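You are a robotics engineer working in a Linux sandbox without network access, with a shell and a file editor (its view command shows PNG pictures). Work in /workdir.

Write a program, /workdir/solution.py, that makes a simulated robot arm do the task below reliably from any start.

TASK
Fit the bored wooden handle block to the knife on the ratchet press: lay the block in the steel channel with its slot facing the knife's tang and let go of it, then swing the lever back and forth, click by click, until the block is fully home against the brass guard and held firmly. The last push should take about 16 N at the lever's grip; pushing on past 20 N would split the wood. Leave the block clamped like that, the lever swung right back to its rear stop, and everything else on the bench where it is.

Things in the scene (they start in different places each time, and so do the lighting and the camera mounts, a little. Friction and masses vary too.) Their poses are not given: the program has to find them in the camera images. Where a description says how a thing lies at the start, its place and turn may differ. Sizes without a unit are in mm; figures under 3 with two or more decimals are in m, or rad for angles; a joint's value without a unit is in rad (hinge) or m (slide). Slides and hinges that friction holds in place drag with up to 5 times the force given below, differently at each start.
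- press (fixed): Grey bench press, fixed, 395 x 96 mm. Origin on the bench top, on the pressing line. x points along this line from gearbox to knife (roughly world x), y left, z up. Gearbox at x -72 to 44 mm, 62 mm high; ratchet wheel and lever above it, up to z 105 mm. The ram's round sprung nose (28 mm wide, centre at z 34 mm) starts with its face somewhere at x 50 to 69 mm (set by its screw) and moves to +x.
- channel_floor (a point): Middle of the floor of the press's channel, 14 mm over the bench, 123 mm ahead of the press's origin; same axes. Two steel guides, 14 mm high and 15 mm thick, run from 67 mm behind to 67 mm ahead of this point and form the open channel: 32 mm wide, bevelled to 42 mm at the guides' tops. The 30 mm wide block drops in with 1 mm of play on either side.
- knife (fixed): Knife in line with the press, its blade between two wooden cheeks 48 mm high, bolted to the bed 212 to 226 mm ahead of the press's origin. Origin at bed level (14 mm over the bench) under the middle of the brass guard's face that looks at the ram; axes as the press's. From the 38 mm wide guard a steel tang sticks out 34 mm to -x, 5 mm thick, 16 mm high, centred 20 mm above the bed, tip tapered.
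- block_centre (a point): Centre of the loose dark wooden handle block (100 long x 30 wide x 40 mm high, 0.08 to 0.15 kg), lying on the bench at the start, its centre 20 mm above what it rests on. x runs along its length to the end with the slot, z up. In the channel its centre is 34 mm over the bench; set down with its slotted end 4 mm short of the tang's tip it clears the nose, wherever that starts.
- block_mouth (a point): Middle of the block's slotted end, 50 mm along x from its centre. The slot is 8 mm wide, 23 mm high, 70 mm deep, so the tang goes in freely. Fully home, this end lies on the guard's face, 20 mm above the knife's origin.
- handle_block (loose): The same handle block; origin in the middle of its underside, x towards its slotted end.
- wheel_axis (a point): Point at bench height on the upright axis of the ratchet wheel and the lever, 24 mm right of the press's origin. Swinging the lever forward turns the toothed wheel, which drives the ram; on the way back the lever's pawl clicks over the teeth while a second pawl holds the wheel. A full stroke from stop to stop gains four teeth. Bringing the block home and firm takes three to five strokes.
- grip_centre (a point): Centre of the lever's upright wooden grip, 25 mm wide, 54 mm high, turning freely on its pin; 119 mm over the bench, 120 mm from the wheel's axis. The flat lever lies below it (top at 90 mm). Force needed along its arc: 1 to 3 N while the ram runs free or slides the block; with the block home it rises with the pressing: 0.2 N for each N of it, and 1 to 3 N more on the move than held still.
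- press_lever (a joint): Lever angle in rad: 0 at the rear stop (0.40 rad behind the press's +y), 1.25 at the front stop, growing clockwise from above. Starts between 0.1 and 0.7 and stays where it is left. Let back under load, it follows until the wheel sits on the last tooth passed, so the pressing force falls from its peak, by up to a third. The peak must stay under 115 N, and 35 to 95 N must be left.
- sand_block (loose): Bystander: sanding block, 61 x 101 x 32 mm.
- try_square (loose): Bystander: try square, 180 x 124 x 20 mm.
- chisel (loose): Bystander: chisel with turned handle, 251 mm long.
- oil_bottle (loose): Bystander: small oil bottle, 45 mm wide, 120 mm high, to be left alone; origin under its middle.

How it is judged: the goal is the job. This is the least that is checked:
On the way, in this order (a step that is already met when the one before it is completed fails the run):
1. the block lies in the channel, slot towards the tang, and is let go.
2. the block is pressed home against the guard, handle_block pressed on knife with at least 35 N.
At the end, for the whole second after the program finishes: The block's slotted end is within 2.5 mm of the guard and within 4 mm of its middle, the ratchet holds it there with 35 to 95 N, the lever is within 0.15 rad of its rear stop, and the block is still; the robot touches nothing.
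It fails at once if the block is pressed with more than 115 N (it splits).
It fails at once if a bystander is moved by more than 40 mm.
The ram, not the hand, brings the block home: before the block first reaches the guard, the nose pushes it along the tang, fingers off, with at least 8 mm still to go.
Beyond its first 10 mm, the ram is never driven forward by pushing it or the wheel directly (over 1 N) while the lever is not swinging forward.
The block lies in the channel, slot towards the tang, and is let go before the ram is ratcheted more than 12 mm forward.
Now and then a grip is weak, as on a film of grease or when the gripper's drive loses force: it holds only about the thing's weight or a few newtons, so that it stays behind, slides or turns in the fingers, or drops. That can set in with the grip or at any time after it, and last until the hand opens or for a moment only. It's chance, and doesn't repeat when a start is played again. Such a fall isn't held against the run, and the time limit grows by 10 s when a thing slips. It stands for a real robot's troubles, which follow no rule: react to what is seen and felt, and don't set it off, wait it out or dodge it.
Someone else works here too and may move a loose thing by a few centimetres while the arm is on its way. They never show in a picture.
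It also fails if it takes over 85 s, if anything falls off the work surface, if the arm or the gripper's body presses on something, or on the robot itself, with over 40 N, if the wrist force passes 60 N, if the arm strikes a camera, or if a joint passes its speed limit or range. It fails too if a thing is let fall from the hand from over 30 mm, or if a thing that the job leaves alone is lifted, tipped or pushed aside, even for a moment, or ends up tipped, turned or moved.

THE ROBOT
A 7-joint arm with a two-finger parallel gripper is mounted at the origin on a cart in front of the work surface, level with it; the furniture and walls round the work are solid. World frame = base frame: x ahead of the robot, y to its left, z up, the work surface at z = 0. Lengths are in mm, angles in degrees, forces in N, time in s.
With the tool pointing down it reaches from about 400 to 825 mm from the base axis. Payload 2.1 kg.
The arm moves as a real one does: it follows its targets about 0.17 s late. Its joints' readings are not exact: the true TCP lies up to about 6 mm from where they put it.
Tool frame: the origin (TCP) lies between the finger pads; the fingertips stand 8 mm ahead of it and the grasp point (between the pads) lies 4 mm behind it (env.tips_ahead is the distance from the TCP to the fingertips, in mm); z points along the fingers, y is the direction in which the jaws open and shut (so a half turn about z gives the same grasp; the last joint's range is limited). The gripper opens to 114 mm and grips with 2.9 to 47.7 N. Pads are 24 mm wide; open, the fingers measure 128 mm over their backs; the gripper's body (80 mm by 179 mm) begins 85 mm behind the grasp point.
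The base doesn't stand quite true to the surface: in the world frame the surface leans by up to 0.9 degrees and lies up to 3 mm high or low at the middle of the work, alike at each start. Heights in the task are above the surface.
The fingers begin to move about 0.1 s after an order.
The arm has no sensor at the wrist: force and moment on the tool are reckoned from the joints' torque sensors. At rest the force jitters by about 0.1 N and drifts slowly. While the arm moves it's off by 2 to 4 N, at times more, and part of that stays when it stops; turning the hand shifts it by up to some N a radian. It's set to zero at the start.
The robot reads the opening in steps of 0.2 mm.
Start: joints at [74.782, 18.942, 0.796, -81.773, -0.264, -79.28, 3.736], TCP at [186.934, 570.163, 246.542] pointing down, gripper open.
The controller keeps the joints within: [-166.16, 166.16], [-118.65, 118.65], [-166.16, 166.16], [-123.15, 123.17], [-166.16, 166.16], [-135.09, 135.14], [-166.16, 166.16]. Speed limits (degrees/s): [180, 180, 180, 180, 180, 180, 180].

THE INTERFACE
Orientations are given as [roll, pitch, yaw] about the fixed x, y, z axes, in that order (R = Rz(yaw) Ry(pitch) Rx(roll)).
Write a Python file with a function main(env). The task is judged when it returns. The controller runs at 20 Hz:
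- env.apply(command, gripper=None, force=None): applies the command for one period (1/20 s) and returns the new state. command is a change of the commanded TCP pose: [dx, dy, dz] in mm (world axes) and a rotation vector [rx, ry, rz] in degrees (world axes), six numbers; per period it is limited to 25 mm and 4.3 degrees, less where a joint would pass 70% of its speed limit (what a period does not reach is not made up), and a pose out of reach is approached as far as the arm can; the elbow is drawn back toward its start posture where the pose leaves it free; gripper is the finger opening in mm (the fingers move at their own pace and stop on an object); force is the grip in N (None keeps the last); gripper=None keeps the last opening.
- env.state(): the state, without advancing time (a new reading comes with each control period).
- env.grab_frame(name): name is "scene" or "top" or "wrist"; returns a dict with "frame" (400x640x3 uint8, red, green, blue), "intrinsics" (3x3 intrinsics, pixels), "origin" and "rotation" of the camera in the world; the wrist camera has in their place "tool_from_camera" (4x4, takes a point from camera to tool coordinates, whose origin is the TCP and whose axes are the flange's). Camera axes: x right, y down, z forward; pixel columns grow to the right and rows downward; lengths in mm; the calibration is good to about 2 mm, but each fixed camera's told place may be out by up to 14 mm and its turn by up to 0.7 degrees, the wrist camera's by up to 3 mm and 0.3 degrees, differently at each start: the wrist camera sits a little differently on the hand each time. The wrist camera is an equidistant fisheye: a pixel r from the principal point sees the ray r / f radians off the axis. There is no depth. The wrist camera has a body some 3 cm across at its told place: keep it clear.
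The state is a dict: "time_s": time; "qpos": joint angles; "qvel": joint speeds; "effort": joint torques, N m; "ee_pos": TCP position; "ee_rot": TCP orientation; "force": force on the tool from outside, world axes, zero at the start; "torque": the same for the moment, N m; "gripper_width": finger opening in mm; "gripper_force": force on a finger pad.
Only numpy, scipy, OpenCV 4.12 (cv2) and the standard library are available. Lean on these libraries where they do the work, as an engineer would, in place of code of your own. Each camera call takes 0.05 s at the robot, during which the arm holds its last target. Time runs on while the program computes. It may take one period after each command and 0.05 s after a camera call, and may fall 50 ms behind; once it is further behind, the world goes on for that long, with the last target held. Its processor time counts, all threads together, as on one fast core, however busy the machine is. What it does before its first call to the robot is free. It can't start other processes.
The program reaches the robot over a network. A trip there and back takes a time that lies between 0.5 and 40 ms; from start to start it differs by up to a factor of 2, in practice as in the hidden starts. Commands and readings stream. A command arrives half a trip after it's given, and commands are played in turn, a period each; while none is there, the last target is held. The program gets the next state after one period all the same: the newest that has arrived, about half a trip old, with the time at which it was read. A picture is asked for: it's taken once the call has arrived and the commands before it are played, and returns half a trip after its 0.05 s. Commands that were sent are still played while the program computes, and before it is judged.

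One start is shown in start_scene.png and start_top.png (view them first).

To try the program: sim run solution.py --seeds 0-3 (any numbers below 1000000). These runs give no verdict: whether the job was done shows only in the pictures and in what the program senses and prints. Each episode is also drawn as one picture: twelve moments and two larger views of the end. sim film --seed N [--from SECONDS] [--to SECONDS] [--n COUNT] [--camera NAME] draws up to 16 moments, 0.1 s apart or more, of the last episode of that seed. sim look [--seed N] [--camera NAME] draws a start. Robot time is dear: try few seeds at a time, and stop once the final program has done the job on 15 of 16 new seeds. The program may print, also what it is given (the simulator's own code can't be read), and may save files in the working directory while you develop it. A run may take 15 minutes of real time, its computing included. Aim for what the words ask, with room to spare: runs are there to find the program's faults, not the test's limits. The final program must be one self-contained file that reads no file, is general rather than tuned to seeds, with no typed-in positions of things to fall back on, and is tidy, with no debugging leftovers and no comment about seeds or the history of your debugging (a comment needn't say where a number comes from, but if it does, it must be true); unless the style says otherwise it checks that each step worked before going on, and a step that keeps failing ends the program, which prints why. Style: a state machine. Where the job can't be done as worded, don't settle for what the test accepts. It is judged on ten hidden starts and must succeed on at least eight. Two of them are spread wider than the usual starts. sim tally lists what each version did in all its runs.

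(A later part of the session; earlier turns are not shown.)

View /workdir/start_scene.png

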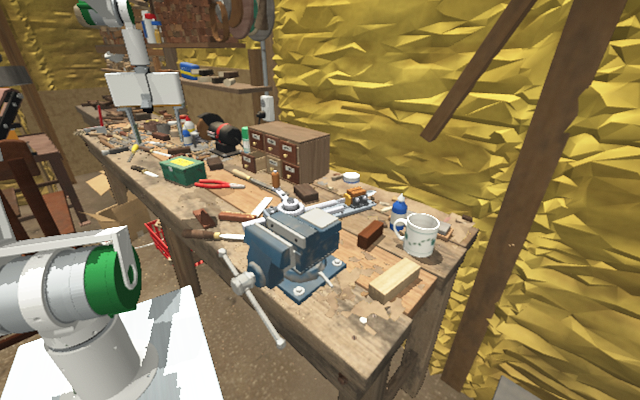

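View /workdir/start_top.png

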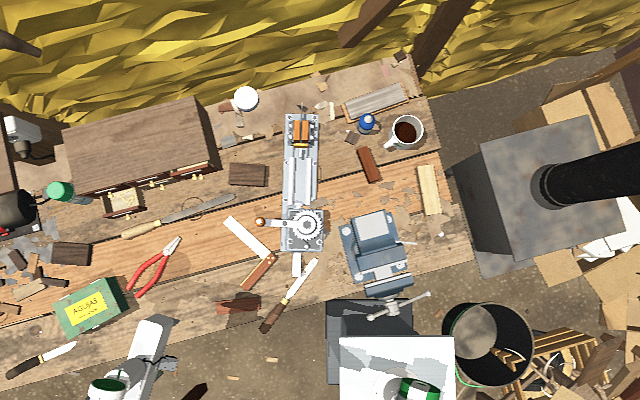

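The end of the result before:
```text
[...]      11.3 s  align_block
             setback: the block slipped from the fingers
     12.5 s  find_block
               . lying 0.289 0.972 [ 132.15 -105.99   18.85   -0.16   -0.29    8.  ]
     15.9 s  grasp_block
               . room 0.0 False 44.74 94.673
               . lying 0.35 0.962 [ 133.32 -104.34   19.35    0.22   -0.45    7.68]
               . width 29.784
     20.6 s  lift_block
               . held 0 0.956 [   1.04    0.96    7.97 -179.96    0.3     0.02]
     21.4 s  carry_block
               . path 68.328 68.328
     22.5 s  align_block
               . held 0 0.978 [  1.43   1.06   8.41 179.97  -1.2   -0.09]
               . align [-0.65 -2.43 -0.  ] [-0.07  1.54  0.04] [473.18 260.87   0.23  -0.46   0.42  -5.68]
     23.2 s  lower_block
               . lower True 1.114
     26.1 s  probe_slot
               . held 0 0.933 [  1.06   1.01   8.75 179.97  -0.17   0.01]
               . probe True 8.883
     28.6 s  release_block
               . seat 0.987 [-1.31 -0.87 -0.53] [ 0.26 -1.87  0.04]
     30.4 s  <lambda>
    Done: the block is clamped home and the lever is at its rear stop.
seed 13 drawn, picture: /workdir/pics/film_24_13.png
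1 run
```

```bash
cd /workdir; cat > build.sh <<'E'
cat part_vision.py part_job.py | grep -v -e '^ *dbg(' -e '^ *LOG\.append' > solution.py
cat part_vision.py part_job.py dev_tail.py > dev.py
E
sh build.sh; python3 -m pyflakes solution.py 2>/dev/null; awk 'length>120{print FILENAME": "FNR}' solution.py; cat solution.py | head -c 29000
```

```bash
cd /workdir; tail -c +29001 solution.py
```

```text
solution.py:864:9: local variable 'touched' is assigned to but never used
"""Fit the handle block to the knife on the ratchet press.

The job runs as a state machine (class Job). Lengths are in mm, forces in N and angles in
radians, except where they cross the robot's interface.
"""
from collections import deque, namedtuple
from itertools import product

import cv2
import numpy as np
from scipy.optimize import least_squares
from scipy.spatial.transform import Rotation

# The press, in its own frame: x along the pressing line, z from the bench top.
BED_X, BED_HALF_WIDTH, BED_Z = (-75.0, 320.0), 48.0, 14.0
CHANNEL_X, GUIDE_X, GUIDE_Z = 123.0, (56.0, 190.0), 28.0
GUARD_X_RANGE, GUARD_THICKNESS, GUARD_Z, TANG_LENGTH = (212.0, 226.0), 7.0, 55.0, 34.0
CHEEK_X, CHEEK_Y, CHEEK_Z = (15.0, 70.0), (2.5, 20.3), 62.0  # x counts from the guard's face
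WHEEL_AXIS, LEVER_RADIUS = np.array([0.0, -24.0, 0.0]), 120.0
LEVER_REAR_BEARING, LEVER_TRAVEL = np.pi / 2 + 0.40, 1.25
GRIP_WIDTH, GRIP_Z, GRIP_HEIGHT = 25.0, 119.0, 54.0
BLOCK_HALF = np.array([50.0, 15.0, 20.0])

# The hand, seen from above.
BODY_HALF, FINGERS_HALF = (40.0, 90.0), (12.0, 46.0)

PERIOD = 0.05
UP = np.array([0.0, 0.0, 1.0])

# Kinds of edge: two mixes of red, green and blue whose ratio or difference falls across it.
EDGE_KINDS = {"red": ((1, 0, 0), (0, 1, 0)), "grey": ((0, 0, 1), (1, 0, 0)),
              "orange": ((1, 0, 0), (0, 0, 1)), "bright": ((0, 1, 0), (0, 0, 0))}
RATIO_KINDS = ("red", "grey")


# ------------------------------------------------------------------ geometry

class Pose(namedtuple("Pose", "pos rot")):
    """A frame: its origin and rotation matrix."""

    @classmethod
    def of(cls, q):
        """From x, y, z, roll, pitch, yaw."""
        return cls(np.array(q[:3], float), Rotation.from_euler("xyz", q[3:6]).as_matrix())

    @property
    def vector(self):
        return np.r_[self.pos, Rotation.from_matrix(self.rot).as_euler("xyz")]

    @property
    def yaw(self):
        return np.arctan2(self.rot[1, 0], self.rot[0, 0])

    def to_world(self, points):
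        return np.asarray(points, float) @ self.rot.T + self.pos

    def to_local(self, points):
        return (np.asarray(points, float) - self.pos) @ self.rot

    def attach(self, child):
        return Pose(self.to_world(child.pos), self.rot @ child.rot)

    def relative(self, other):
        return Pose(self.to_local(other.pos), self.rot.T @ other.rot)


def between(start, goal, share):
    turn = Rotation.from_matrix(goal.rot @ start.rot.T).as_rotvec()
    return Pose(start.pos + share * (goal.pos - start.pos), Rotation.from_rotvec(share * turn).as_matrix() @ start.rot)


def level_pose(pos, yaw):
    return Pose.of([*pos, 0, 0, yaw])


def hand_down(pos, yaw):
    return Pose.of([*pos, np.pi, 0, yaw])


def tool_pose(state):
    return Pose.of([*state["ee_pos"], *np.radians(state["ee_rot"])])


def plane_grid(xs, ys, z):
    x, y = np.meshgrid(xs, ys, indexing="ij")
    return np.dstack([x, y, np.full(x.shape, float(z))])


def lever_direction(angle):
    """Unit vector from the wheel's axis to the grip, in the press's frame."""
    bearing = LEVER_REAR_BEARING - angle
    return np.array([np.cos(bearing), np.sin(bearing), 0.0])


def grip_point(angle):
    return WHEEL_AXIS + LEVER_RADIUS * lever_direction(angle) + GRIP_Z * UP


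# -------------------------------------------------------------------- vision

class View:
    """A picture with its camera, and colour layers that shadows hardly change."""

    def __init__(self, shot, state):
        self.intrinsics = np.asarray(shot["intrinsics"], float)
        self.fisheye = "tool_from_camera" in shot
        self.rgb = cv2.GaussianBlur(shot["frame"].astype(np.float32), (0, 0), 0.7)
        haze = np.percentile(self.rgb[::2, ::2].min(axis=2), 0.2)
        log = np.log(np.maximum(self.rgb - 0.8 * haze, 0) + 4)
        self.red = log[..., 0] - log[..., 1]
        self.warm = log[..., 0] - log[..., 2]
        self.handle_wood = np.clip(np.minimum(self.red, 1.5 * (self.warm - self.red) - 0.3 * self.red), 0.2, 0.7)
        self.hidden = np.zeros(self.red.shape, np.float32)
        if self.fisheye:
            mount, tool = np.asarray(shot["tool_from_camera"]), tool_pose(state)
            self.camera = tool.attach(Pose(mount[:3, 3], mount[:3, :3]))
            self.hide_hand(tool, state["gripper_width"])
        else:
            self.camera = Pose.of([*shot["origin"], *np.radians(shot["rotation"])])

    def hide_hand(self, tool, opening):
        for side in (-1, 1):
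            corners = [(x, side * (opening / 2 + y), z) for x in (-15, 15)
                       for y, z in ((-2, 11), (10, 11), (-2, -90), (30, -90))]
            self.hide(tool.to_world(corners))
        self.hidden[int(0.84 * len(self.hidden)):] = 1

    def hide(self, corners):
        outline = cv2.convexHull(self.project(corners).round().astype(np.int32))
        cv2.fillConvexPoly(self.hidden, outline, 1.0)

    def project(self, points):
        ray = self.camera.to_local(points)
        if self.fisheye:
            off_axis = np.hypot(ray[..., 0], ray[..., 1]) + 1e-9
            scale = np.arctan2(off_axis, ray[..., 2]) / off_axis
        else:
            scale = 1 / ray[..., 2]
        return ray[..., :2] * scale[..., None] * np.diag(self.intrinsics)[:2] + self.intrinsics[:2, 2]

    @staticmethod
    def sample(layer, pixels, outside=0.0):
        pixels = np.atleast_2d(pixels[..., 0]), np.atleast_2d(pixels[..., 1])
        return cv2.remap(layer, *(p.astype(np.float32) for p in pixels), cv2.INTER_LINEAR,
                         borderMode=cv2.BORDER_CONSTANT, borderValue=outside)


def rectangle(x, y, x_range, half_width):
    return (x >= x_range[0]) & (x <= x_range[1]) & (np.abs(y) <= half_width)


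def press_template(x, y):
    """Wooden cheeks and bench, and four lengths of grey bed; centred on the channel."""
    x = x + CHANNEL_X
    wood = [rectangle(x, y + 60 * s, (60, BED_X[1]), 9) for s in (-1, 1)]
    wood += [rectangle(x, y, (236, 294), 20), rectangle(x, y, (BED_X[1] + 2, BED_X[1] + 16), 44)]
    bed = [rectangle(x, y, length, 46) for length in ((-70, 40), (40, 130), (130, 212))]
    bed += [rectangle(x, y, (212, BED_X[1]), 46) & ~rectangle(x, y, (220, 302), 26)]
    return [part / part.sum() for part in wood], [part / part.sum() for part in bed]


def block_template(x, y):
    """Four lengths of the block, and a strip beyond each of its sides and ends."""
    lengths = [rectangle(x, y, (start, start + 25), 13) for start in (-50, -25, 0, 25)]
    beyond = [rectangle(x, y + 26 * s, (-45, 45), 5) for s in (-1, 1)]
    beyond += [rectangle(s * x, y, (56, 66), 15) for s in (-1, 1)]
    return [part / part.sum() for part in lengths], [part / part.sum() for part in beyond]


def match_template(view, layer, template, half_size, centre, span, yaws, step):
    """Slide and turn a template over the level plane through centre: (score, best pose).

    A template is two lists of weights, for where the layer should be high and where low.
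    The score is their contrast, judged mostly by the worst part of each.
    """
    xs, ys = (step * np.arange(-(half // step), half // step + 1) for half in half_size)
    kernels = template(*np.meshgrid(xs, ys, indexing="ij"))
    area = plane_grid(*(np.arange(-span - half, span + half + 1, step) for half in half_size), 0)
    best = (-np.inf, None)
    for yaw in yaws:
        points = level_pose(centre, yaw).to_world(area)
        plan = view.sample(layer, view.project(points), 0.25)
        high, low = ([cv2.matchTemplate(plan, k.astype(np.float32), cv2.TM_CCORR) for k in part] for part in kernels)
        scores = (0.7 * (np.min(high, axis=0) - np.max(low, axis=0))
                  + 0.3 * (np.mean(high, axis=0) - np.mean(low, axis=0)))
        i, j = np.unravel_index(scores.argmax(), scores.shape)
        if scores[i, j] > best[0]:
            best = (scores[i, j], level_pose(points[i + len(xs) // 2, j + len(ys) // 2], yaw))
    return best


def edge(start, end, outward, count, kind):
    """Points on a model edge, with the direction that leads off the thing."""
    return [(point, outward, kind) for point in np.linspace(start, end, count)]


def find_edges(view, points, outward, kinds, reach):
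    """Search across each projected edge point: (pixels found, normals, visible, found)."""
    pixels = view.project(points)
    normals = view.project(points + outward) - pixels
    normals /= np.linalg.norm(normals, axis=1, keepdims=True)
    offsets = np.arange(-reach - 0.8, reach + 0.81, 0.2)
    lines = pixels[:, None] + normals[:, None] * offsets[:, None]
    colours = view.sample(view.rgb, lines) + 2
    weights = np.array([EDGE_KINDS[kind] for kind in kinds])
    first, second = (np.einsum("ijk,ik->ij", colours, weights[:, i]) for i in (0, 1))
    is_ratio = np.isin(kinds, RATIO_KINDS)[:, None]

    def falls(profiles):
        return profiles[:, :-8] - profiles[:, 8:]

    rough = falls(np.where(is_ratio, np.log(first / np.maximum(second, 1)), (first - second) / 150))
    best = rough.argmax(axis=1)
    visible = view.sample(view.hidden, lines, 1.0).max(axis=1) == 0
    found = visible & (best > 0) & (best < rough.shape[1] - 1) & (rough.max(axis=1) > 0.06)

    # A ratio ignores shadows but pulls an edge towards its darker side; a difference that
    # is zero for the colour outside does neither.
    rows = np.arange(len(best))
    outside = np.minimum(best + 14, len(offsets) - 1)
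    balance = (first / np.maximum(second, 1))[rows, outside][:, None]
    fine = falls(first - np.where(is_ratio, balance, 1) * second)
    fine[np.abs(np.arange(fine.shape[1]) - best[:, None]) > 6] = -np.inf
    return lines[rows, fine.argmax(axis=1) + 4], normals, visible, found


def fit_edges(view, model, prior, sigma, reaches):
    """Fit a model to the picture, searching the given numbers of pixels in turn.

    model(q) gives a function that places the edge points, their outward directions and
    their kinds. Returns q and the share of the visible edge points that lie within a pixel of an edge.
    """
    q = np.array(prior, float)
    for reach in reaches:
        place, outward, kinds = model(q)
        targets, normals, visible, valid = find_edges(view, place(q), outward, kinds, reach)

        def misfit(q):
            return ((view.project(place(q)) - targets) * normals).sum(axis=1)[valid]

        def residuals(q):
            robust = misfit(q)
            robust = np.sign(robust) * np.sqrt(np.log1p((robust / softness) ** 2))
            return np.r_[robust, (q - prior) / sigma]

        softness = reach / 4
        q = least_squares(residuals, q, x_scale=sigma, method="lm", xtol=1e-4, ftol=1e-4).x
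    return q, np.sum(np.abs(misfit(q)) < 1.0) / max(visible.sum(), 20)


def press_edges():
    """Edges of the press, and edges of the knife with the guard's face at x = 0."""
    press, knife = [], []
    for s in (-1, 1):
        y = s * (BED_HALF_WIDTH - 0.35)  # the picture shows the bed a trifle narrow
        press += edge([75, y, BED_Z], [305, y, BED_Z], [0, s, 0], 30, "grey")
        press += edge([BED_X[1], 8 * s, BED_Z], [BED_X[1], 38 * s, BED_Z], [1, 0, 0], 7, "grey")
        for x, way in zip(GUIDE_X, (-1, 1)):
            press += edge([x, 23 * s, GUIDE_Z], [x, 29 * s, GUIDE_Z], [way, 0, 0], 3, "bright")
        for y, way in zip(CHEEK_Y, (-s, s)):
            knife += edge([20, y * s, CHEEK_Z], [64, y * s, CHEEK_Z], [0, way, 0], 6, "orange")
        for x, way in zip(CHEEK_X, (-1, 1)):
            knife += edge([x, 6 * s, CHEEK_Z], [x, 16 * s, CHEEK_Z], [way, 0, 0], 4, "orange")
        for x, way in zip((0, GUARD_THICKNESS), (-1, 1)):
            knife += edge([x, 4 * s, GUARD_Z], [x, 11 * s, GUARD_Z], [way, 0, 0], 4, "orange")
    return press, knife


def fit_press(view, press, guard_x, sigma, reaches):
    """Refine the press's pose and the guard's place on it: (pose, guard x, quality)."""
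    fixed, knife = press_edges()
    points, outward, kinds = (np.array(column) for column in zip(*fixed, *knife))
    slides = np.outer(np.arange(len(points)) >= len(fixed), [1, 0, 0])
    middle = np.array([CHANNEL_X, 0, 0])

    def place(q):
        return Pose.of(q).to_world(points + q[6] * slides - middle)

    def model(q):
        return place, outward @ Pose.of(q).rot.T, kinds

    prior = np.r_[Pose(press.to_world(middle), press.rot).vector, guard_x]
    q, quality = fit_edges(view, model, prior, np.array(sigma), reaches)
    return Pose(Pose.of(q).to_world(-middle), Pose.of(q).rot), q[6], quality


def scan_guard(view, press):
    """The guard's place along the press, from where the cheeks' tops show best."""
    xs = np.arange(GUARD_X_RANGE[0] - 8, GUARD_X_RANGE[1] + 8)
    along = np.arange(xs[0] + CHEEK_X[0], xs[-1] + CHEEK_X[1])
    tops = press.to_world(plane_grid(along, [-14, -9, 9, 14], CHEEK_Z))
    profile = view.sample(view.red, view.project(tops)).mean(axis=1)
    return xs[np.convolve(profile, np.ones(int(CHEEK_X[1] - CHEEK_X[0])), "valid").argmax()]


def box_outline(half, eye):
    """The edges of a box that form its silhouette as seen from eye, in the box's frame."""
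    edges = []
    for along, (s, t) in product(range(3), product((-1, 1), repeat=2)):
        a, b = np.eye(3)[(along + 1) % 3] * s, np.eye(3)[(along + 2) % 3] * t
        corner, run = (a + b) * half, np.eye(3)[along] * (half[along] - 3)
        if ((eye - corner) @ a > 0) != ((eye - corner) @ b > 0):
            outward = np.cross(run, eye - corner)
            outward *= np.sign(outward @ corner) / np.linalg.norm(outward)
            edges += edge(corner - run, corner + run, outward, (24, 12, 3)[along], "red")
    return edges


def fit_block(view, block, sigma, reaches):
    """Refine the pose of the block's centre: (pose, quality)."""
    def model(q):
        pose = Pose.of(q)
        points, outward, kinds = map(np.array, zip(*box_outline(BLOCK_HALF, pose.to_local(view.camera.pos))))
        return lambda q: Pose.of(q).to_world(points), outward @ pose.rot.T, kinds

    q, quality = fit_edges(view, model, block.vector, np.array(sigma), reaches)
    return Pose.of(q), quality


def block_corners(block, margin=0.0):
    return block.to_world(np.array(list(product((-1, 1), repeat=3))) * (BLOCK_HALF + margin))


def search_block(view, press, centre, span, step):
    """Look for the block around centre, disregarding the knife's cheeks: (score, pose)."""
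    cheeks = press.to_world(list(product((222, 305), (-25, 25), (30, CHEEK_Z))))
    layer = np.where(view.hidden > 0, np.float32(0.3), view.handle_wood)
    cv2.fillConvexPoly(layer, cv2.convexHull(view.project(cheeks).astype(np.int32)), 0.2)
    yaws = np.arctan2(centre[1], centre[0]) + np.radians(np.arange(-90, 90, 6))
    return match_template(view, layer, block_template, (66, 32), centre, span, yaws, step)


def grip_evidence(view, press, places, camera_bearing):
    """How well a wooden grip, between its steel pin and the lever's end, shows at each place.

    A place is a lever angle and a distance outside the grip's arc. camera_bearing is the
    direction from the grip to the camera, in the press's frame.
    """
    def ring(radius, z, spread):
        turns = camera_bearing + np.linspace(-spread, spread, 9)
        return np.c_[radius * np.cos(turns), radius * np.sin(turns), np.full(9, z)]

    top = GRIP_HEIGHT / 2
    wood = np.vstack([ring(9.5, top - 6, 2.2), ring(11, 0, 1.3), ring(9, 6 - top, 1.3)])
    steel = np.vstack([ring(4.5, top + 2, 2.8), ring(13, -top - 2, 0.9)])
    centres = np.array([grip_point(angle) + stray * lever_direction(angle) for angle, stray in places])
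    on_wood, on_steel = (view.sample(view.warm, view.project(press.to_world(centres[:, None] + points)))
                         for points in (wood, steel))
    return on_wood.mean(axis=1) - on_steel.mean(axis=1)


class TallThings:
    """Plan of what may stand tall beside the press (bottle, mug, vice): all that is not wood."""

    STEP, SPAN, HEIGHT = 2.0, 500.0, 120.0

    def __init__(self, top, press):
        self.press = press
        axis = np.arange(-self.SPAN, self.SPAN, self.STEP)
        plan = plane_grid(axis, axis, self.HEIGHT)
        tall = top.sample(top.warm, top.project(press.to_world(plan)), 1.0) < 0.1
        tall &= np.abs(plan[..., 1]) > BED_HALF_WIDTH + 30
        tall = cv2.morphologyEx(tall.astype(np.uint8), cv2.MORPH_OPEN, np.ones((11, 11), np.uint8))
        outside, inside = (cv2.distanceTransform(mask, cv2.DIST_L2, 3) for mask in (1 - tall, tall))
        self.distance = self.STEP * (outside - inside)

    def room(self, pose, half_size):
        """Clearance of a level rectangle about pose; negative where it overlaps something."""
        points = pose.to_world(plane_grid(*(np.linspace(-half, half, 25) for half in half_size), 0))
        cells = (self.press.to_local(points)[..., 1::-1] + self.SPAN) / self.STEP
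        return View.sample(self.distance, cells, self.SPAN).min()


# ----------------------------------------------------------------------- arm

class Arm:
    """Smooth and guarded moves of the tool, on top of the robot's stream of increments."""

    def __init__(self, env):
        self.env = env
        self.state = env.state()
        self.target = tool_pose(self.state)

    @property
    def pose(self):
        return tool_pose(self.state)

    @property
    def force(self):
        return np.asarray(self.state["force"])

    @property
    def opening(self):
        return self.state["gripper_width"]

    def step(self, target=None, **gripper):
        target = target or self.target
        turn = Rotation.from_matrix(target.rot @ self.target.rot.T).as_rotvec(degrees=True)
        self.state = self.env.apply(np.r_[target.pos - self.target.pos, turn], **gripper)
        self.target = target

    def wait(self, seconds):
        """Hold still; returns the mean force over the later half of the time."""
        forces = []
        for _ in range(round(seconds / PERIOD)):
            self.step()
            forces.append(self.force)
        return np.mean(forces[len(forces) // 2:], axis=0)

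    def move(self, goal, speed=300.0, stop=None):
        """Move straight to goal at the given top speed. False if stop() cut the move short."""
        start = self.target
        turn = Rotation.from_matrix(goal.rot @ start.rot.T).magnitude()
        duration = max(np.linalg.norm(goal.pos - start.pos) / speed, turn / 1.1, 0.1)
        for share in ramp(duration):
            self.step(between(start, goal, share))
            if stop and stop():
                return False
        return True

    def shift(self, offset, speed=300.0, stop=None):
        return self.move(Pose(self.target.pos + offset, self.target.rot), speed, stop)

    def feel(self, offset, speed, limit):
        """Shift until something resists with limit newtons. True if it did."""
        way, rest = offset / np.linalg.norm(offset), self.force

        def resisted():
            return (rest - self.force) @ way > limit

        touched = not self.shift(offset, speed, resisted)
        for _ in range(5):
            if not touched:
                self.step()
                touched = resisted()
        if touched:
            self.shift(way * min((self.pose.pos - self.target.pos) @ way, 0))
        return touched

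    def rise_to(self, z):
        if z > self.target.pos[2]:
            self.shift((z - self.target.pos[2]) * UP, 200)

    def set_fingers(self, opening, force=None):
        """Order an opening without waiting for it."""
        self.step(gripper=opening, force=force)

    def await_fingers(self):
        self.wait(0.2)
        for _ in range(40):
            before = self.opening
            self.wait(0.1)
            if abs(self.opening - before) < 0.3:
                break
        return self.opening

    def sync(self):
        """Take the settled reading as the target: at power-up the two lie some mm apart."""
        self.wait(0.7)
        self.target = self.pose

    def look(self, camera="wrist", settle=0.35):
        if settle:
            self.wait(settle)
        shot = self.env.grab_frame(camera)
        self.state = self.env.state()
        return View(shot, self.state)


def ramp(duration, easing=0.35):
    """Share of the way done after each period: steady speed with eased ends."""
    easing = min(easing, 1.5 * duration)
    count = int(np.ceil((duration + easing) / PERIOD))
    times = (np.arange(count) + 0.5) * PERIOD
    speeds = np.sin(np.pi / 2 * np.minimum(np.minimum(times, count * PERIOD - times) / easing, 1)) ** 2
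    return np.cumsum(speeds) / speeds.sum()


class LeverHold:
    """The hand on the lever's grip.

    The arm is soft: under load the hand trails its target by some centimetres. So the
    lever's angle and the force are taken from the readings, and the target is led ahead.
    The hand keeps its turn, since turning it would shift the force readings.
    """

    LAG = 4  # periods between an order and its reading
    YIELD_RATE, YIELD_LIMIT = 0.6, 4.0  # mm/s for each N across the path; mm

    def __init__(self, arm, press, angle, rest_force):
        self.arm, self.press, self.rest_force = arm, press, rest_force
        self.width = arm.opening
        self.home = press.to_local(arm.target.pos) - grip_point(angle)
        self.leads = deque([angle] * (self.LAG + 1), self.LAG + 1)
        self.angles = deque([angle] * self.LAG, self.LAG)
        self.pushes = deque([0.0] * self.LAG, self.LAG)
        self.zero = self.speed = self.stray = 0.0
        self.given = np.zeros(2)  # outwards and upwards

    @property
    def angle(self):
        return self.angles[-1] - self.zero

    @property
    def coming_angle(self):
        """The angle once the orders under way have taken effect."""
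        return self.angle + self.leads[-1] - self.leads[0]

    @property
    def push(self):
        """Forward force on the grip along its arc."""
        return np.mean(self.pushes)

    @property
    def stalled(self):
        return abs(self.angles[-1] - self.angles[0]) < 0.005

    @property
    def slipped(self):
        return abs(self.arm.opening - self.width) > 3 or self.stray > 14

    def drive(self, speed):
        """One period along the arc at about this speed, giving way to forces across it."""
        self.speed = np.clip(speed, self.speed - 0.2, self.speed + 0.2)
        lead = self.leads[-1] + self.speed * PERIOD
        point = grip_point(lead) + self.home + self.given[0] * lever_direction(lead) + self.given[1] * UP
        self.arm.step(Pose(self.press.to_world(point), self.arm.target.rot))
        self.leads.append(lead)

        hand = self.press.to_local(self.arm.pose.pos) - self.home
        x, y, _ = hand - WHEEL_AXIS
        self.angles.append(LEVER_REAR_BEARING - np.arctan2(y, x))
        self.stray = np.linalg.norm(hand - grip_point(self.angles[-1]))
        outward = lever_direction(self.angles[-1])
        force = (self.arm.force - self.rest_force) @ self.press.rot
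        self.pushes.append(force @ np.cross(UP, outward))
        self.given += self.YIELD_RATE * PERIOD * np.array([force @ outward, force[2]])
        self.given = np.clip(self.given, -self.YIELD_LIMIT, self.YIELD_LIMIT)

    def halt(self, seconds=0.2):
        for _ in range(round(seconds / PERIOD)):
            self.drive(0)

    def relax(self):
        """Bring the target back to the hand, so that nothing springs when the fingers open."""
        for _ in range(30):
            ahead = self.leads[-1] - self.angles[-1]
            if abs(ahead) < 0.012 and abs(self.speed) < 0.2:
                break
            self.drive(np.clip(-4 * ahead, -0.8, 0.8))


# ----------------------------------------------------------------------- job

class Failure(Exception):
    """A step that cannot be done."""


class Job:
    """Each state is a method that does one step, checks it and returns the next state."""

    TRAVEL_Z = 180.0  # of the TCP: the fingertips clear the bottle, the vice and the lever
    GRASP_RISE, SHALLOW_GRASP_RISE = 9.0, 17.0  # of the TCP over the block's centre
    BLOCK_OPENING, BLOCK_GRIP = 50.0, 35.0
    CARRY_Z = 76.0  # of the block's centre: its underside clears nose, tang and guard
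    TANG_GAP, PROBE_DEPTH = 4.0, 9.0
    LEVER_OPENING, LEVER_GRIP = 60.0, 45.0
    LEVER_HAND_TURN = LEVER_REAR_BEARING - LEVER_TRAVEL / 2  # jaws along the arc at mid stroke
    SWING_SPEED, MAX_STROKES = 0.85, 8
    FIRM_PUSH = 13.8  # above the free-running drag: about 16 N in all, 70 N on the block

    def __init__(self, env):
        self.arm = Arm(env)
        self.setbacks = {}
        self.top = self.top_channel = self.tall = None
        self.press = self.guard_x = None
        self.block = self.held = None  # in the world; in the tool's frame
        self.slot_confirmed = False
        self.lever = self.rest_force = None
        self.lever_angle = 0.4  # last known; at first the middle of its starting range
        self.lever_stray = 0.0
        self.free_run = []  # angle and push while the ram ran free
        self.strokes, self.firm = 0, False

    def run(self):
        state = self.survey
        try:
            while state:
                print(f"{self.arm.state['time_s']:5.1f} s  {state.__name__}")
                state = state()
            print("Done: the block is clamped home and the lever is at its rear stop.")
        except Failure as failure:
            print(f"Giving up: {failure}.")

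    def retry(self, state, reason, limit=3):
        self.setbacks[reason] = self.setbacks.get(reason, 0) + 1
        if self.setbacks[reason] > limit:
            raise Failure(reason)
        print(f"         setback: {reason}")
        return state

    # Helpers.

    def hand_over_press(self, x, y, z, turn=0.0):
        return hand_down(self.press.to_world([x, y, z]), self.press.yaw + turn)

    def hand_for_block(self, x, y, z, turn=0.0):
        """The hand's pose that puts the held block's centre at this place on the press."""
        block = self.press.attach(level_pose([x, y, z], turn))
        rot = block.rot @ self.held.rot.T
        return Pose(block.pos - rot @ self.held.pos, rot)

    @property
    def seat(self):
        """Where the block's centre is laid in the channel."""
        x = self.guard_x - TANG_LENGTH - self.TANG_GAP - BLOCK_HALF[0]
        return np.array([x, 0.0, BED_Z + BLOCK_HALF[2]])

    def gap_to_guard(self, block):
        return self.guard_x - self.press.to_local(block.to_world([BLOCK_HALF[0], 0, 0]))[0]

    def bench_z(self, point):
        return point[2] - self.press.to_local(point)[2]

    def let_go(self, opening):
        self.arm.set_fingers(opening, self.BLOCK_GRIP)
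        self.arm.await_fingers()

    def block_lost(self):
        return self.arm.opening < 2 * BLOCK_HALF[1] - 5

    def start_again(self, reason):
        """Open the hand and go back to looking for the block below it."""
        block = self.arm.pose.attach(self.held)
        self.block = level_pose([*block.pos[:2], self.bench_z(block.pos) + BLOCK_HALF[2]], block.yaw)
        self.slot_confirmed = False
        self.let_go(self.BLOCK_OPENING)
        return self.retry(self.find_block, reason)

    def dropped(self):
        return self.start_again("the block slipped from the fingers")

    def set_down(self, lowest_z):
        """Lower a badly held block until it rests on something."""
        self.arm.feel((lowest_z - self.arm.target.pos[2]) * UP, 30, 5)
        return self.start_again("the block shifted in the fingers")

    def track_press(self, view):
        """Register the press afresh from nearby, so that the arm's own errors drop out."""
        press, _, quality = fit_press(view, self.press, self.guard_x, [2, 2, 1, 0.003, 0.003, 0.005, 0.02], (5, 2.5))
        if quality > 0.6:
            self.press = press
        return quality > 0.6

    def likeliest_block(self):
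        return search_block(self.top, self.press, self.press.to_world([CHANNEL_X, 0, 30]), 330, 5)

    def see_held_block(self, view):
        """Update the block's pose in the hand. False if it is not seen there."""
        tool, sigma = self.arm.pose, [6, 3, 4, 0.005, 0.1, 0.02]
        for pitch in (0, -0.3, 0.3):
            guess = tool.attach(self.held).attach(Pose.of([0, 0, 0, 0, pitch, 0]))
            block, quality = fit_block(view, guess, sigma, (14, 6, 2.5))
            if quality > 0.65:
                self.block, self.held = block, tool.relative(block)
                return True
        return False

    def see_lying_block(self, view, span):
        """Find the block near where it was last known. False if it is not there."""
        centre = [*self.block.pos[:2], self.block.pos[2] + 10]
        score, found = search_block(view, self.press, centre, span, 3)
        if score < 0.05:
            return False
        yaw = found.yaw + np.pi * round((self.block.yaw - found.yaw) / np.pi)
        pos = np.array([*found.pos[:2], self.bench_z(found.pos) + BLOCK_HALF[2]])
        if abs(self.press.to_local(pos)[1]) > BED_HALF_WIDTH + BLOCK_HALF[0]:
```

```text
  guesses, sigma = [level_pose(pos, yaw)], [10, 10, 1, 0.01, 0.01, 0.2]
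        else:
            # By the press it may lie flat at three heights, lean on an edge or be propped up.
            rests = [(0, 0, 0), (BED_Z, 0, 0), (GUIDE_Z, 0, 0)]
            rests += [(BED_Z, roll, 0) for roll in (-0.45, 0.45)] + [(GUIDE_Z, 0, pitch) for pitch in (-0.3, 0.3)]
            guesses = [Pose.of([*pos + rise * UP, roll, pitch, yaw]) for rise, roll, pitch in rests]
            sigma = [10, 10, 3, 0.05, 0.05, 0.2]
        best = 0.0
        for guess in guesses:
            block, quality = fit_block(view, guess, sigma, (8, 4, 2.5))
            if quality > max(best, 0.65):
                self.block, best = block, quality
            if best > 0.9:
                break
        return best > 0

    def see_block_in_channel(self, view, x, tolerance, sigma):
        """True if the block lies flat in the channel with its centre near x."""
        expected = [x, 0, self.seat[2]]
        clear = view.hidden.copy()
        view.hide(block_corners(self.press.attach(level_pose(expected, 0)), 3))
        self.track_press(view)
        view.hidden = clear
        guard = product((self.guard_x - 2, self.guard_x + GUARD_THICKNESS), (-20, 20), (GUARD_Z,))
        view.hide(self.press.to_world(list(guard)))  # its brass is too like the wood
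        self.block = self.press.attach(level_pose(expected, 0))
        block, quality = fit_block(view, self.block, sigma, (12, 5, 2.5))
        error = self.press.relative(block).vector - [*expected, 0, 0, 0]
        if quality < 0.55:
            return False
        self.block = block
        return np.all(np.abs(error) < [tolerance, 3, 5, 0.1, 0.08, 0.04])

    def hand_over_block(self, z, shift=0.0):
        return hand_down([*self.block.to_world([shift, 0, 0])[:2], z], self.block.yaw)

    # States: finding things.

    def survey(self):
        """Roughly place press and block with the overhead camera."""
        top = self.top = self.arm.look("top", settle=0)
        ahead = np.array([600.0, 0.0, 20.0])  # the middle of the arm's reach
        warm, size = np.clip(top.warm, 0, 1), (216, 64)
        _, channel = match_template(top, warm, press_template, size, ahead, 500, np.radians(np.arange(-36, 37, 4)), 6)
        score, channel = match_template(top, warm, press_template, size, channel.pos, 16,
                                        channel.yaw + np.radians(np.arange(-3, 3.1, 1)), 2)
        self.press = level_pose(channel.to_world([-CHANNEL_X, 0, -ahead[2]]), channel.yaw)
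        block_score, self.block = self.likeliest_block()
        if score < 0.22 or block_score < 0.08:
            return self.retry(self.survey, "press or block not seen from above")
        self.top_channel = channel.pos
        return self.measure_press

    def measure_press(self):
        """Fit the press and the knife in the wrist camera's picture."""
        self.arm.move(self.hand_over_press(CHANNEL_X, 0, 225), 400)
        self.arm.sync()
        view = self.arm.look(settle=0)
        _, channel = match_template(view, np.clip(view.warm, 0, 1), press_template, (216, 64),
                                    self.press.to_world([CHANNEL_X, 0, 20]), 44,
                                    self.press.yaw + np.radians(np.arange(-3, 3.1, 1.5)), 2)
        guesses = [level_pose(channel.to_world([dx - CHANNEL_X, 0, -20]), channel.yaw) for dx in (-7, 0, 7)]
        self.press, self.guard_x, quality = max(
            (fit_press(view, guess, scan_guard(view, guess), [10, 10, 4, 0.01, 0.01, 0.05, 10], (7, 4, 2.5))
             for guess in guesses), key=lambda fit: fit[2])
        if quality < 0.7 or not GUARD_X_RANGE[0] - 3 < self.guard_x < GUARD_X_RANGE[1] + 3:
            return self.retry(self.measure_press, "the press does not fit its picture")

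        # The press, seen by both cameras, shows how far the overhead one is out.
        offset = (self.press.to_world([CHANNEL_X, 0, 0]) - self.top_channel) * [1, 1, 0]
        self.top.camera = Pose(self.top.camera.pos + offset, self.top.camera.rot)
        self.block = Pose(self.block.pos + offset, self.block.rot)
        self.tall = TallThings(self.top, self.press)
        return self.find_block

    def find_block(self):
        """Look for the block from above its last known place."""
        self.arm.set_fingers(114)
        self.arm.rise_to(self.TRAVEL_Z)
        for shift, span in ((-15, 75), (-70, 75), (-15, 180)):
            self.arm.move(self.hand_over_block(self.TRAVEL_Z, shift))
            if self.see_lying_block(self.arm.look(), span):
                return self.grasp_block
        self.top.hide(block_corners(self.block, 15))
        _, self.block = self.likeliest_block()
        return self.retry(self.find_block, "no upright block is found", 2)

    # States: bringing the block to the channel.

    def plan_grasp(self):
        """Where along the block and how high to hold it, so the hand clears tall neighbours."""
        def merit(shift):
            hand = self.hand_over_block(0, shift)
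            body, fingers = self.tall.room(hand, BODY_HALF), self.tall.room(hand, FINGERS_HALF)
            return 3 * min(fingers, 6) + 4 * (body >= 3) - 0.4 * abs(shift)

        shift = max(np.arange(-20.0, 21.0, 4.0), key=merit)
        crowded = self.tall.room(self.hand_over_block(0, shift), BODY_HALF) < 3
        return shift, self.SHALLOW_GRASP_RISE if crowded else self.GRASP_RISE

    def grasp_block(self):
        """Come down on the block, look once more in case it was moved, and close on it."""
        arm = self.arm
        shift, rise = self.plan_grasp()
        lean = abs(self.block.rot[2, 1])
        arm.set_fingers(self.BLOCK_OPENING + 2 * BLOCK_HALF[2] * lean, self.BLOCK_GRIP)
        arm.move(self.hand_over_block(arm.target.pos[2], shift))
        arm.await_fingers()
        arm.move(self.hand_over_block(self.block.pos[2] + 60, shift), 200)
        planned = self.block
        if not self.see_lying_block(arm.look(), 45):
            return self.retry(self.find_block, "the block is not below the hand")
        if np.linalg.norm((self.block.pos - planned.pos)[:2]) > 8:
            arm.rise_to(self.block.pos[2] + 120)
            return self.retry(self.grasp_block, "the block has been moved")
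        arm.move(self.hand_over_block(arm.target.pos[2], shift))
        arm.feel((self.block.pos[2] + rise - arm.target.pos[2]) * UP, 60, 7)
        if arm.pose.pos[2] > self.block.pos[2] + self.SHALLOW_GRASP_RISE + 4:
            return self.retry(self.find_block, "the hand met something on its way down")
        arm.set_fingers(0, self.BLOCK_GRIP)
        width = arm.await_fingers()
        if abs(width - 2 * BLOCK_HALF[1]) > 3:
            self.let_go(self.BLOCK_OPENING)
            return self.retry(self.find_block, "the fingers did not close on the block's sides")
        self.block = Pose.of(self.block.vector * [1, 1, 1, 0, 1, 1])  # the jaws take out any lean
        self.held = arm.pose.relative(self.block)
        return self.lift_block

    def lift_block(self):
        """Lift the block a little and see that it came along."""
        arm, grasped, grasp_z = self.arm, self.held, self.arm.target.pos[2]
        height = self.press.to_local(self.block.pos)[2]
        arm.shift((20 if height < BLOCK_HALF[2] + 6 else self.CARRY_Z - height) * UP, 100, self.block_lost)
        view = arm.look(settle=0.25)
        if self.block_lost():
            return self.dropped()
        if not self.see_held_block(view) or np.linalg.norm(self.held.pos - grasped.pos) > 7:
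            return self.set_down(grasp_z)
        return self.carry_block

    def carry_block(self):
        """Carry the block low to the press's side and over the channel; high if that is barred."""
        arm = self.arm
        over_seat = self.hand_for_block(self.seat[0], 0, self.CARRY_Z)
        y = self.press.to_local(self.block.pos)[1]

        def at_height(pose, z):
            return Pose(np.r_[pose.pos[:2], z], pose.rot)

        if abs(y) > 100:
            beside = self.hand_for_block(self.seat[0], np.sign(y) * 85, 55)
            rooms = [self.tall.room(between(arm.target, beside, share).attach(self.held), BLOCK_HALF[:2])
                     for share in np.linspace(0, 1, 15)]
            goals = [beside, over_seat]
            if min(rooms) < min(12, rooms[0] - 1):
                goals = [at_height(arm.target, self.TRAVEL_Z), at_height(over_seat, self.TRAVEL_Z), over_seat]
        else:
            goals = [at_height(arm.target, over_seat.pos[2]), over_seat]
        for goal in goals:
            if not arm.move(goal, 220, self.block_lost):
                return self.dropped()
        return self.align_block

    def align_block(self):
        """Line the block up with its seat, both seen in one picture."""
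        for _ in range(4):
            view = self.arm.look()
            if self.block_lost():
                return self.dropped()
            if not self.see_held_block(view) or abs(self.block.rot[2, 0]) > 0.25:
                return self.set_down(self.press.to_world(self.seat)[2] + self.GRASP_RISE)
            view.hide(block_corners(self.block, 2))
            if not self.track_press(view):
                return self.retry(self.align_block, "the press is not seen below the block")
            goal = self.hand_for_block(self.seat[0], 0, self.CARRY_Z)
            error = self.press.relative(self.block).vector - [self.seat[0], 0, self.CARRY_Z, 0, 0, 0]
            corrected = self.arm.target.attach(self.arm.pose.relative(goal))
            self.arm.move(between(self.arm.target, corrected, 0.7), 60)  # small moves overshoot
            if np.all(np.abs(error) < [2.2, 2.5, 5, 0.1, 0.06, 0.02]):
                return self.lower_block
        return self.retry(self.align_block, "the block does not come into line", 1)

    def lower_block(self):
        arm, down = self.arm, -self.press.rot[:, 2]
        arm.wait(0.2)
        drop = self.CARRY_Z - self.seat[2]
        touched = arm.feel(down * (drop - 5), 35, 7) or arm.feel(down * 9, 12, 4)
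        height = self.press.to_local(arm.pose.attach(self.held).pos)[2] - self.seat[2]
        if height > 7 and not self.block_lost():
            arm.move(self.hand_for_block(self.seat[0], 0, self.CARRY_Z), 80)
            return self.retry(self.align_block, "the block caught on its way into the channel")
        if self.block_lost() or self.slot_confirmed:
            return self.release_block
        return self.probe_slot

    def probe_slot(self):
        """Slide the block a little over the tang's tip and back: only the slotted end can."""
        arm, along = self.arm, self.press.rot[:, 0]
        arm.shift(UP * 0.8)
        arm.wait(0.2)
        seated = arm.target
        grasped = self.held
        arm.feel(along * (self.TANG_GAP + self.PROBE_DEPTH), 25, 8)
        seen = self.see_held_block(arm.look(settle=0.1))
        depth = TANG_LENGTH - self.gap_to_guard(self.block)
        arm.move(seated, 40)
        self.slot_confirmed = seen and depth > 3
        held_fast = seen and np.linalg.norm(self.held.pos - grasped.pos) < 3 and not self.block_lost()
        level_with_tang = abs(self.press.to_local(self.block.to_world([BLOCK_HALF[0], 0, 0]))[2] - self.seat[2]) < 3.5
        if held_fast and level_with_tang and not self.slot_confirmed:
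            return self.retry(self.turn_block, "the tang does not enter the block", 2)
        return self.release_block

    def turn_block(self):
        """Lay the block across the guides and take it up again the other way round."""
        arm = self.arm
        arm.move(self.hand_for_block(self.seat[0], 0, self.CARRY_Z), 80)
        arm.move(self.hand_for_block(CHANNEL_X, 0, self.CARRY_Z, np.pi / 2))
        arm.wait(0.3)
        arm.feel((GUIDE_Z + BLOCK_HALF[2] - 3 - self.CARRY_Z) * UP, 25, 5)
        self.block = arm.pose.attach(self.held).attach(level_pose([0, 0, 0], np.pi))
        self.let_go(self.BLOCK_OPENING)
        arm.rise_to(self.TRAVEL_Z)
        arm.move(self.hand_over_press(CHANNEL_X, 0, self.TRAVEL_Z))
        return self.find_block

    def release_block(self):
        """Let go, and see that the block lies flat in the channel."""
        arm = self.arm
        arm.wait(0.15)
        self.let_go(self.BLOCK_OPENING)
        arm.set_fingers(90)
        arm.move(Pose(arm.target.pos + 60 * UP, arm.target.rot), 200)
        if not self.see_block_in_channel(arm.look(), self.seat[0], 16, [10, 4, 4, 0.01, 0.05, 0.05]):
            return self.retry(self.find_block, "the block does not lie in the channel")
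        if not self.slot_confirmed:
            return self.retry(self.grasp_block, "the slot could not be tried on the tang")
        return self.grasp_lever

    # States: working the lever.

    def hand_at_lever(self, outward=0.0, forward=0.0):
        """Above the grip's last known place, or the given distances off it."""
        angle = self.lever_angle + forward / LEVER_RADIUS
        x, y, _ = grip_point(angle) + (self.lever_stray + outward) * lever_direction(angle)
        return self.hand_over_press(x, y, self.TRAVEL_Z, self.LEVER_HAND_TURN)

    def see_lever(self):
        """Look down on the grip, from more than one spot if need be. False if it is not seen."""
        arm = self.arm
        arm.set_fingers(114)
        arm.rise_to(self.TRAVEL_Z)
        places = np.array(list(product(np.arange(-0.1, LEVER_TRAVEL + 0.1, 0.01), np.arange(-10, 10.1, 1))))
        evidence = np.zeros(len(places))
        for spot in ((0, 0), (-35, 0), (-35, 40), (-35, -40)):
            arm.move(self.hand_at_lever(*spot))
            evidence += grip_evidence(arm.look(), self.press, places, self.LEVER_HAND_TURN)
            angle, stray = places[evidence.argmax()]
            if evidence.max() - evidence[np.abs(places[:, 0] - angle) > 0.25].max() > 0.35:
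                self.lever_angle, self.lever_stray = angle, stray
                return True
        return False

    def free_drag(self, angle):
        """The push that the lever reads at this angle with no load on the ram."""
        middle = LEVER_TRAVEL / 2
        rows = [[1, 0, 2.0], [0, 1, 0.0]] + [[1, a - middle, push] for a, push in self.free_run]
        rows = np.array(rows)
        return np.linalg.lstsq(rows[:, :2], rows[:, 2], rcond=None)[0] @ [1, angle - middle]

    def leave_lever(self):
        self.lever.relax()
        self.lever_angle = np.clip(self.lever.angle, 0, LEVER_TRAVEL)
        self.let_go(self.LEVER_OPENING)

    def lever_slipped(self):
        self.leave_lever()
        return self.retry(self.grasp_lever, "the lever's grip slipped in the fingers")

    def grasp_lever(self):
        arm = self.arm
        if not self.see_lever():
            return self.retry(self.grasp_lever, "the lever's grip is not seen", 1)
        arm.set_fingers(self.LEVER_OPENING, self.LEVER_GRIP)
        arm.move(self.hand_at_lever())
        arm.wait(0.2)
        if arm.feel((GRIP_Z + 2 - self.TRAVEL_Z) * UP, 80, 8):
            return self.retry(self.grasp_lever, "the hand met something above the lever")
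        if self.rest_force is None:
            self.rest_force = arm.wait(0.3)
        arm.set_fingers(0, self.LEVER_GRIP)
        if abs(arm.await_fingers() - GRIP_WIDTH) > 3:
            self.let_go(self.LEVER_OPENING)
            return self.retry(self.grasp_lever, "the fingers did not close on the lever's grip")
        self.lever = LeverHold(arm, self.press, self.lever_angle, self.rest_force)
        return self.swing_back

    def swing_back(self):
        """Swing the lever back until its rear stop is felt."""
        lever = self.lever
        while not (lever.pushes[-1] < -6 and lever.stalled and lever.speed < 0):
            lever.drive(-np.clip(5 * (lever.coming_angle - 0.04), 0.12, self.SWING_SPEED))
            if lever.slipped or lever.angle < -0.15 or lever.push < -20:
                return self.lever_slipped()
        if lever.angle > 0.12:
            self.leave_lever()
            return self.retry(self.grasp_lever, "the lever stops short of its rear stop")
        lever.zero += lever.angle
        return self.release_lever if self.firm else self.swing_forward

    def swing_forward(self):
        """Make one stroke, and end it early once the block is pressed firmly."""
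        lever = self.lever
        self.strokes += 1
        if self.strokes > self.MAX_STROKES:
            self.leave_lever()
            raise Failure("the ram does not come to press on the block")
        load, near_front = 0.0, False
        while load < self.FIRM_PUSH and lever.coming_angle < LEVER_TRAVEL - 0.005:
            if near_front and lever.stalled and load > 3:
                break
            speed = min(5 * (LEVER_TRAVEL - lever.coming_angle), 0.15 + 0.1 * (self.FIRM_PUSH - load))
            lever.drive(np.clip(speed, 0.15, self.SWING_SPEED))
            if lever.slipped:
                return self.lever_slipped()
            if lever.angle > 0.15 and len(self.free_run) < 26:
                self.free_run.append((lever.angle, lever.pushes[-1]))
            load = lever.push - self.free_drag(lever.angle)
            near_front = lever.angle > LEVER_TRAVEL - 0.08
        lever.halt()
        # Near the stroke's end the force could be the front stop's: one more push will tell.
        self.firm = load >= self.FIRM_PUSH and not near_front
        if self.firm:
            print(f"         last push: {lever.push:.1f} N at the grip, about {load / 0.2:.0f} N on the block")
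        return self.swing_back

    def release_lever(self):
        self.leave_lever()
        if self.see_lever() and self.lever_angle > 0.1:
            return self.retry(self.grasp_lever, "the lever has not stayed at its rear stop")
        return self.check_home

    def check_home(self):
        """See that the block's slotted end lies on the guard."""
        home = self.guard_x - BLOCK_HALF[0]
        self.arm.move(self.hand_over_press(home - 15, 0, self.TRAVEL_Z))
        if not self.see_block_in_channel(self.arm.look(), home, 2.5, [10, 2, 0.7, 0.002, 0.002, 0.02]):
            return self.retry(self.check_home, "the block is not seen against the guard", 1)
        return None


def main(env):
    Job(env).run()
```

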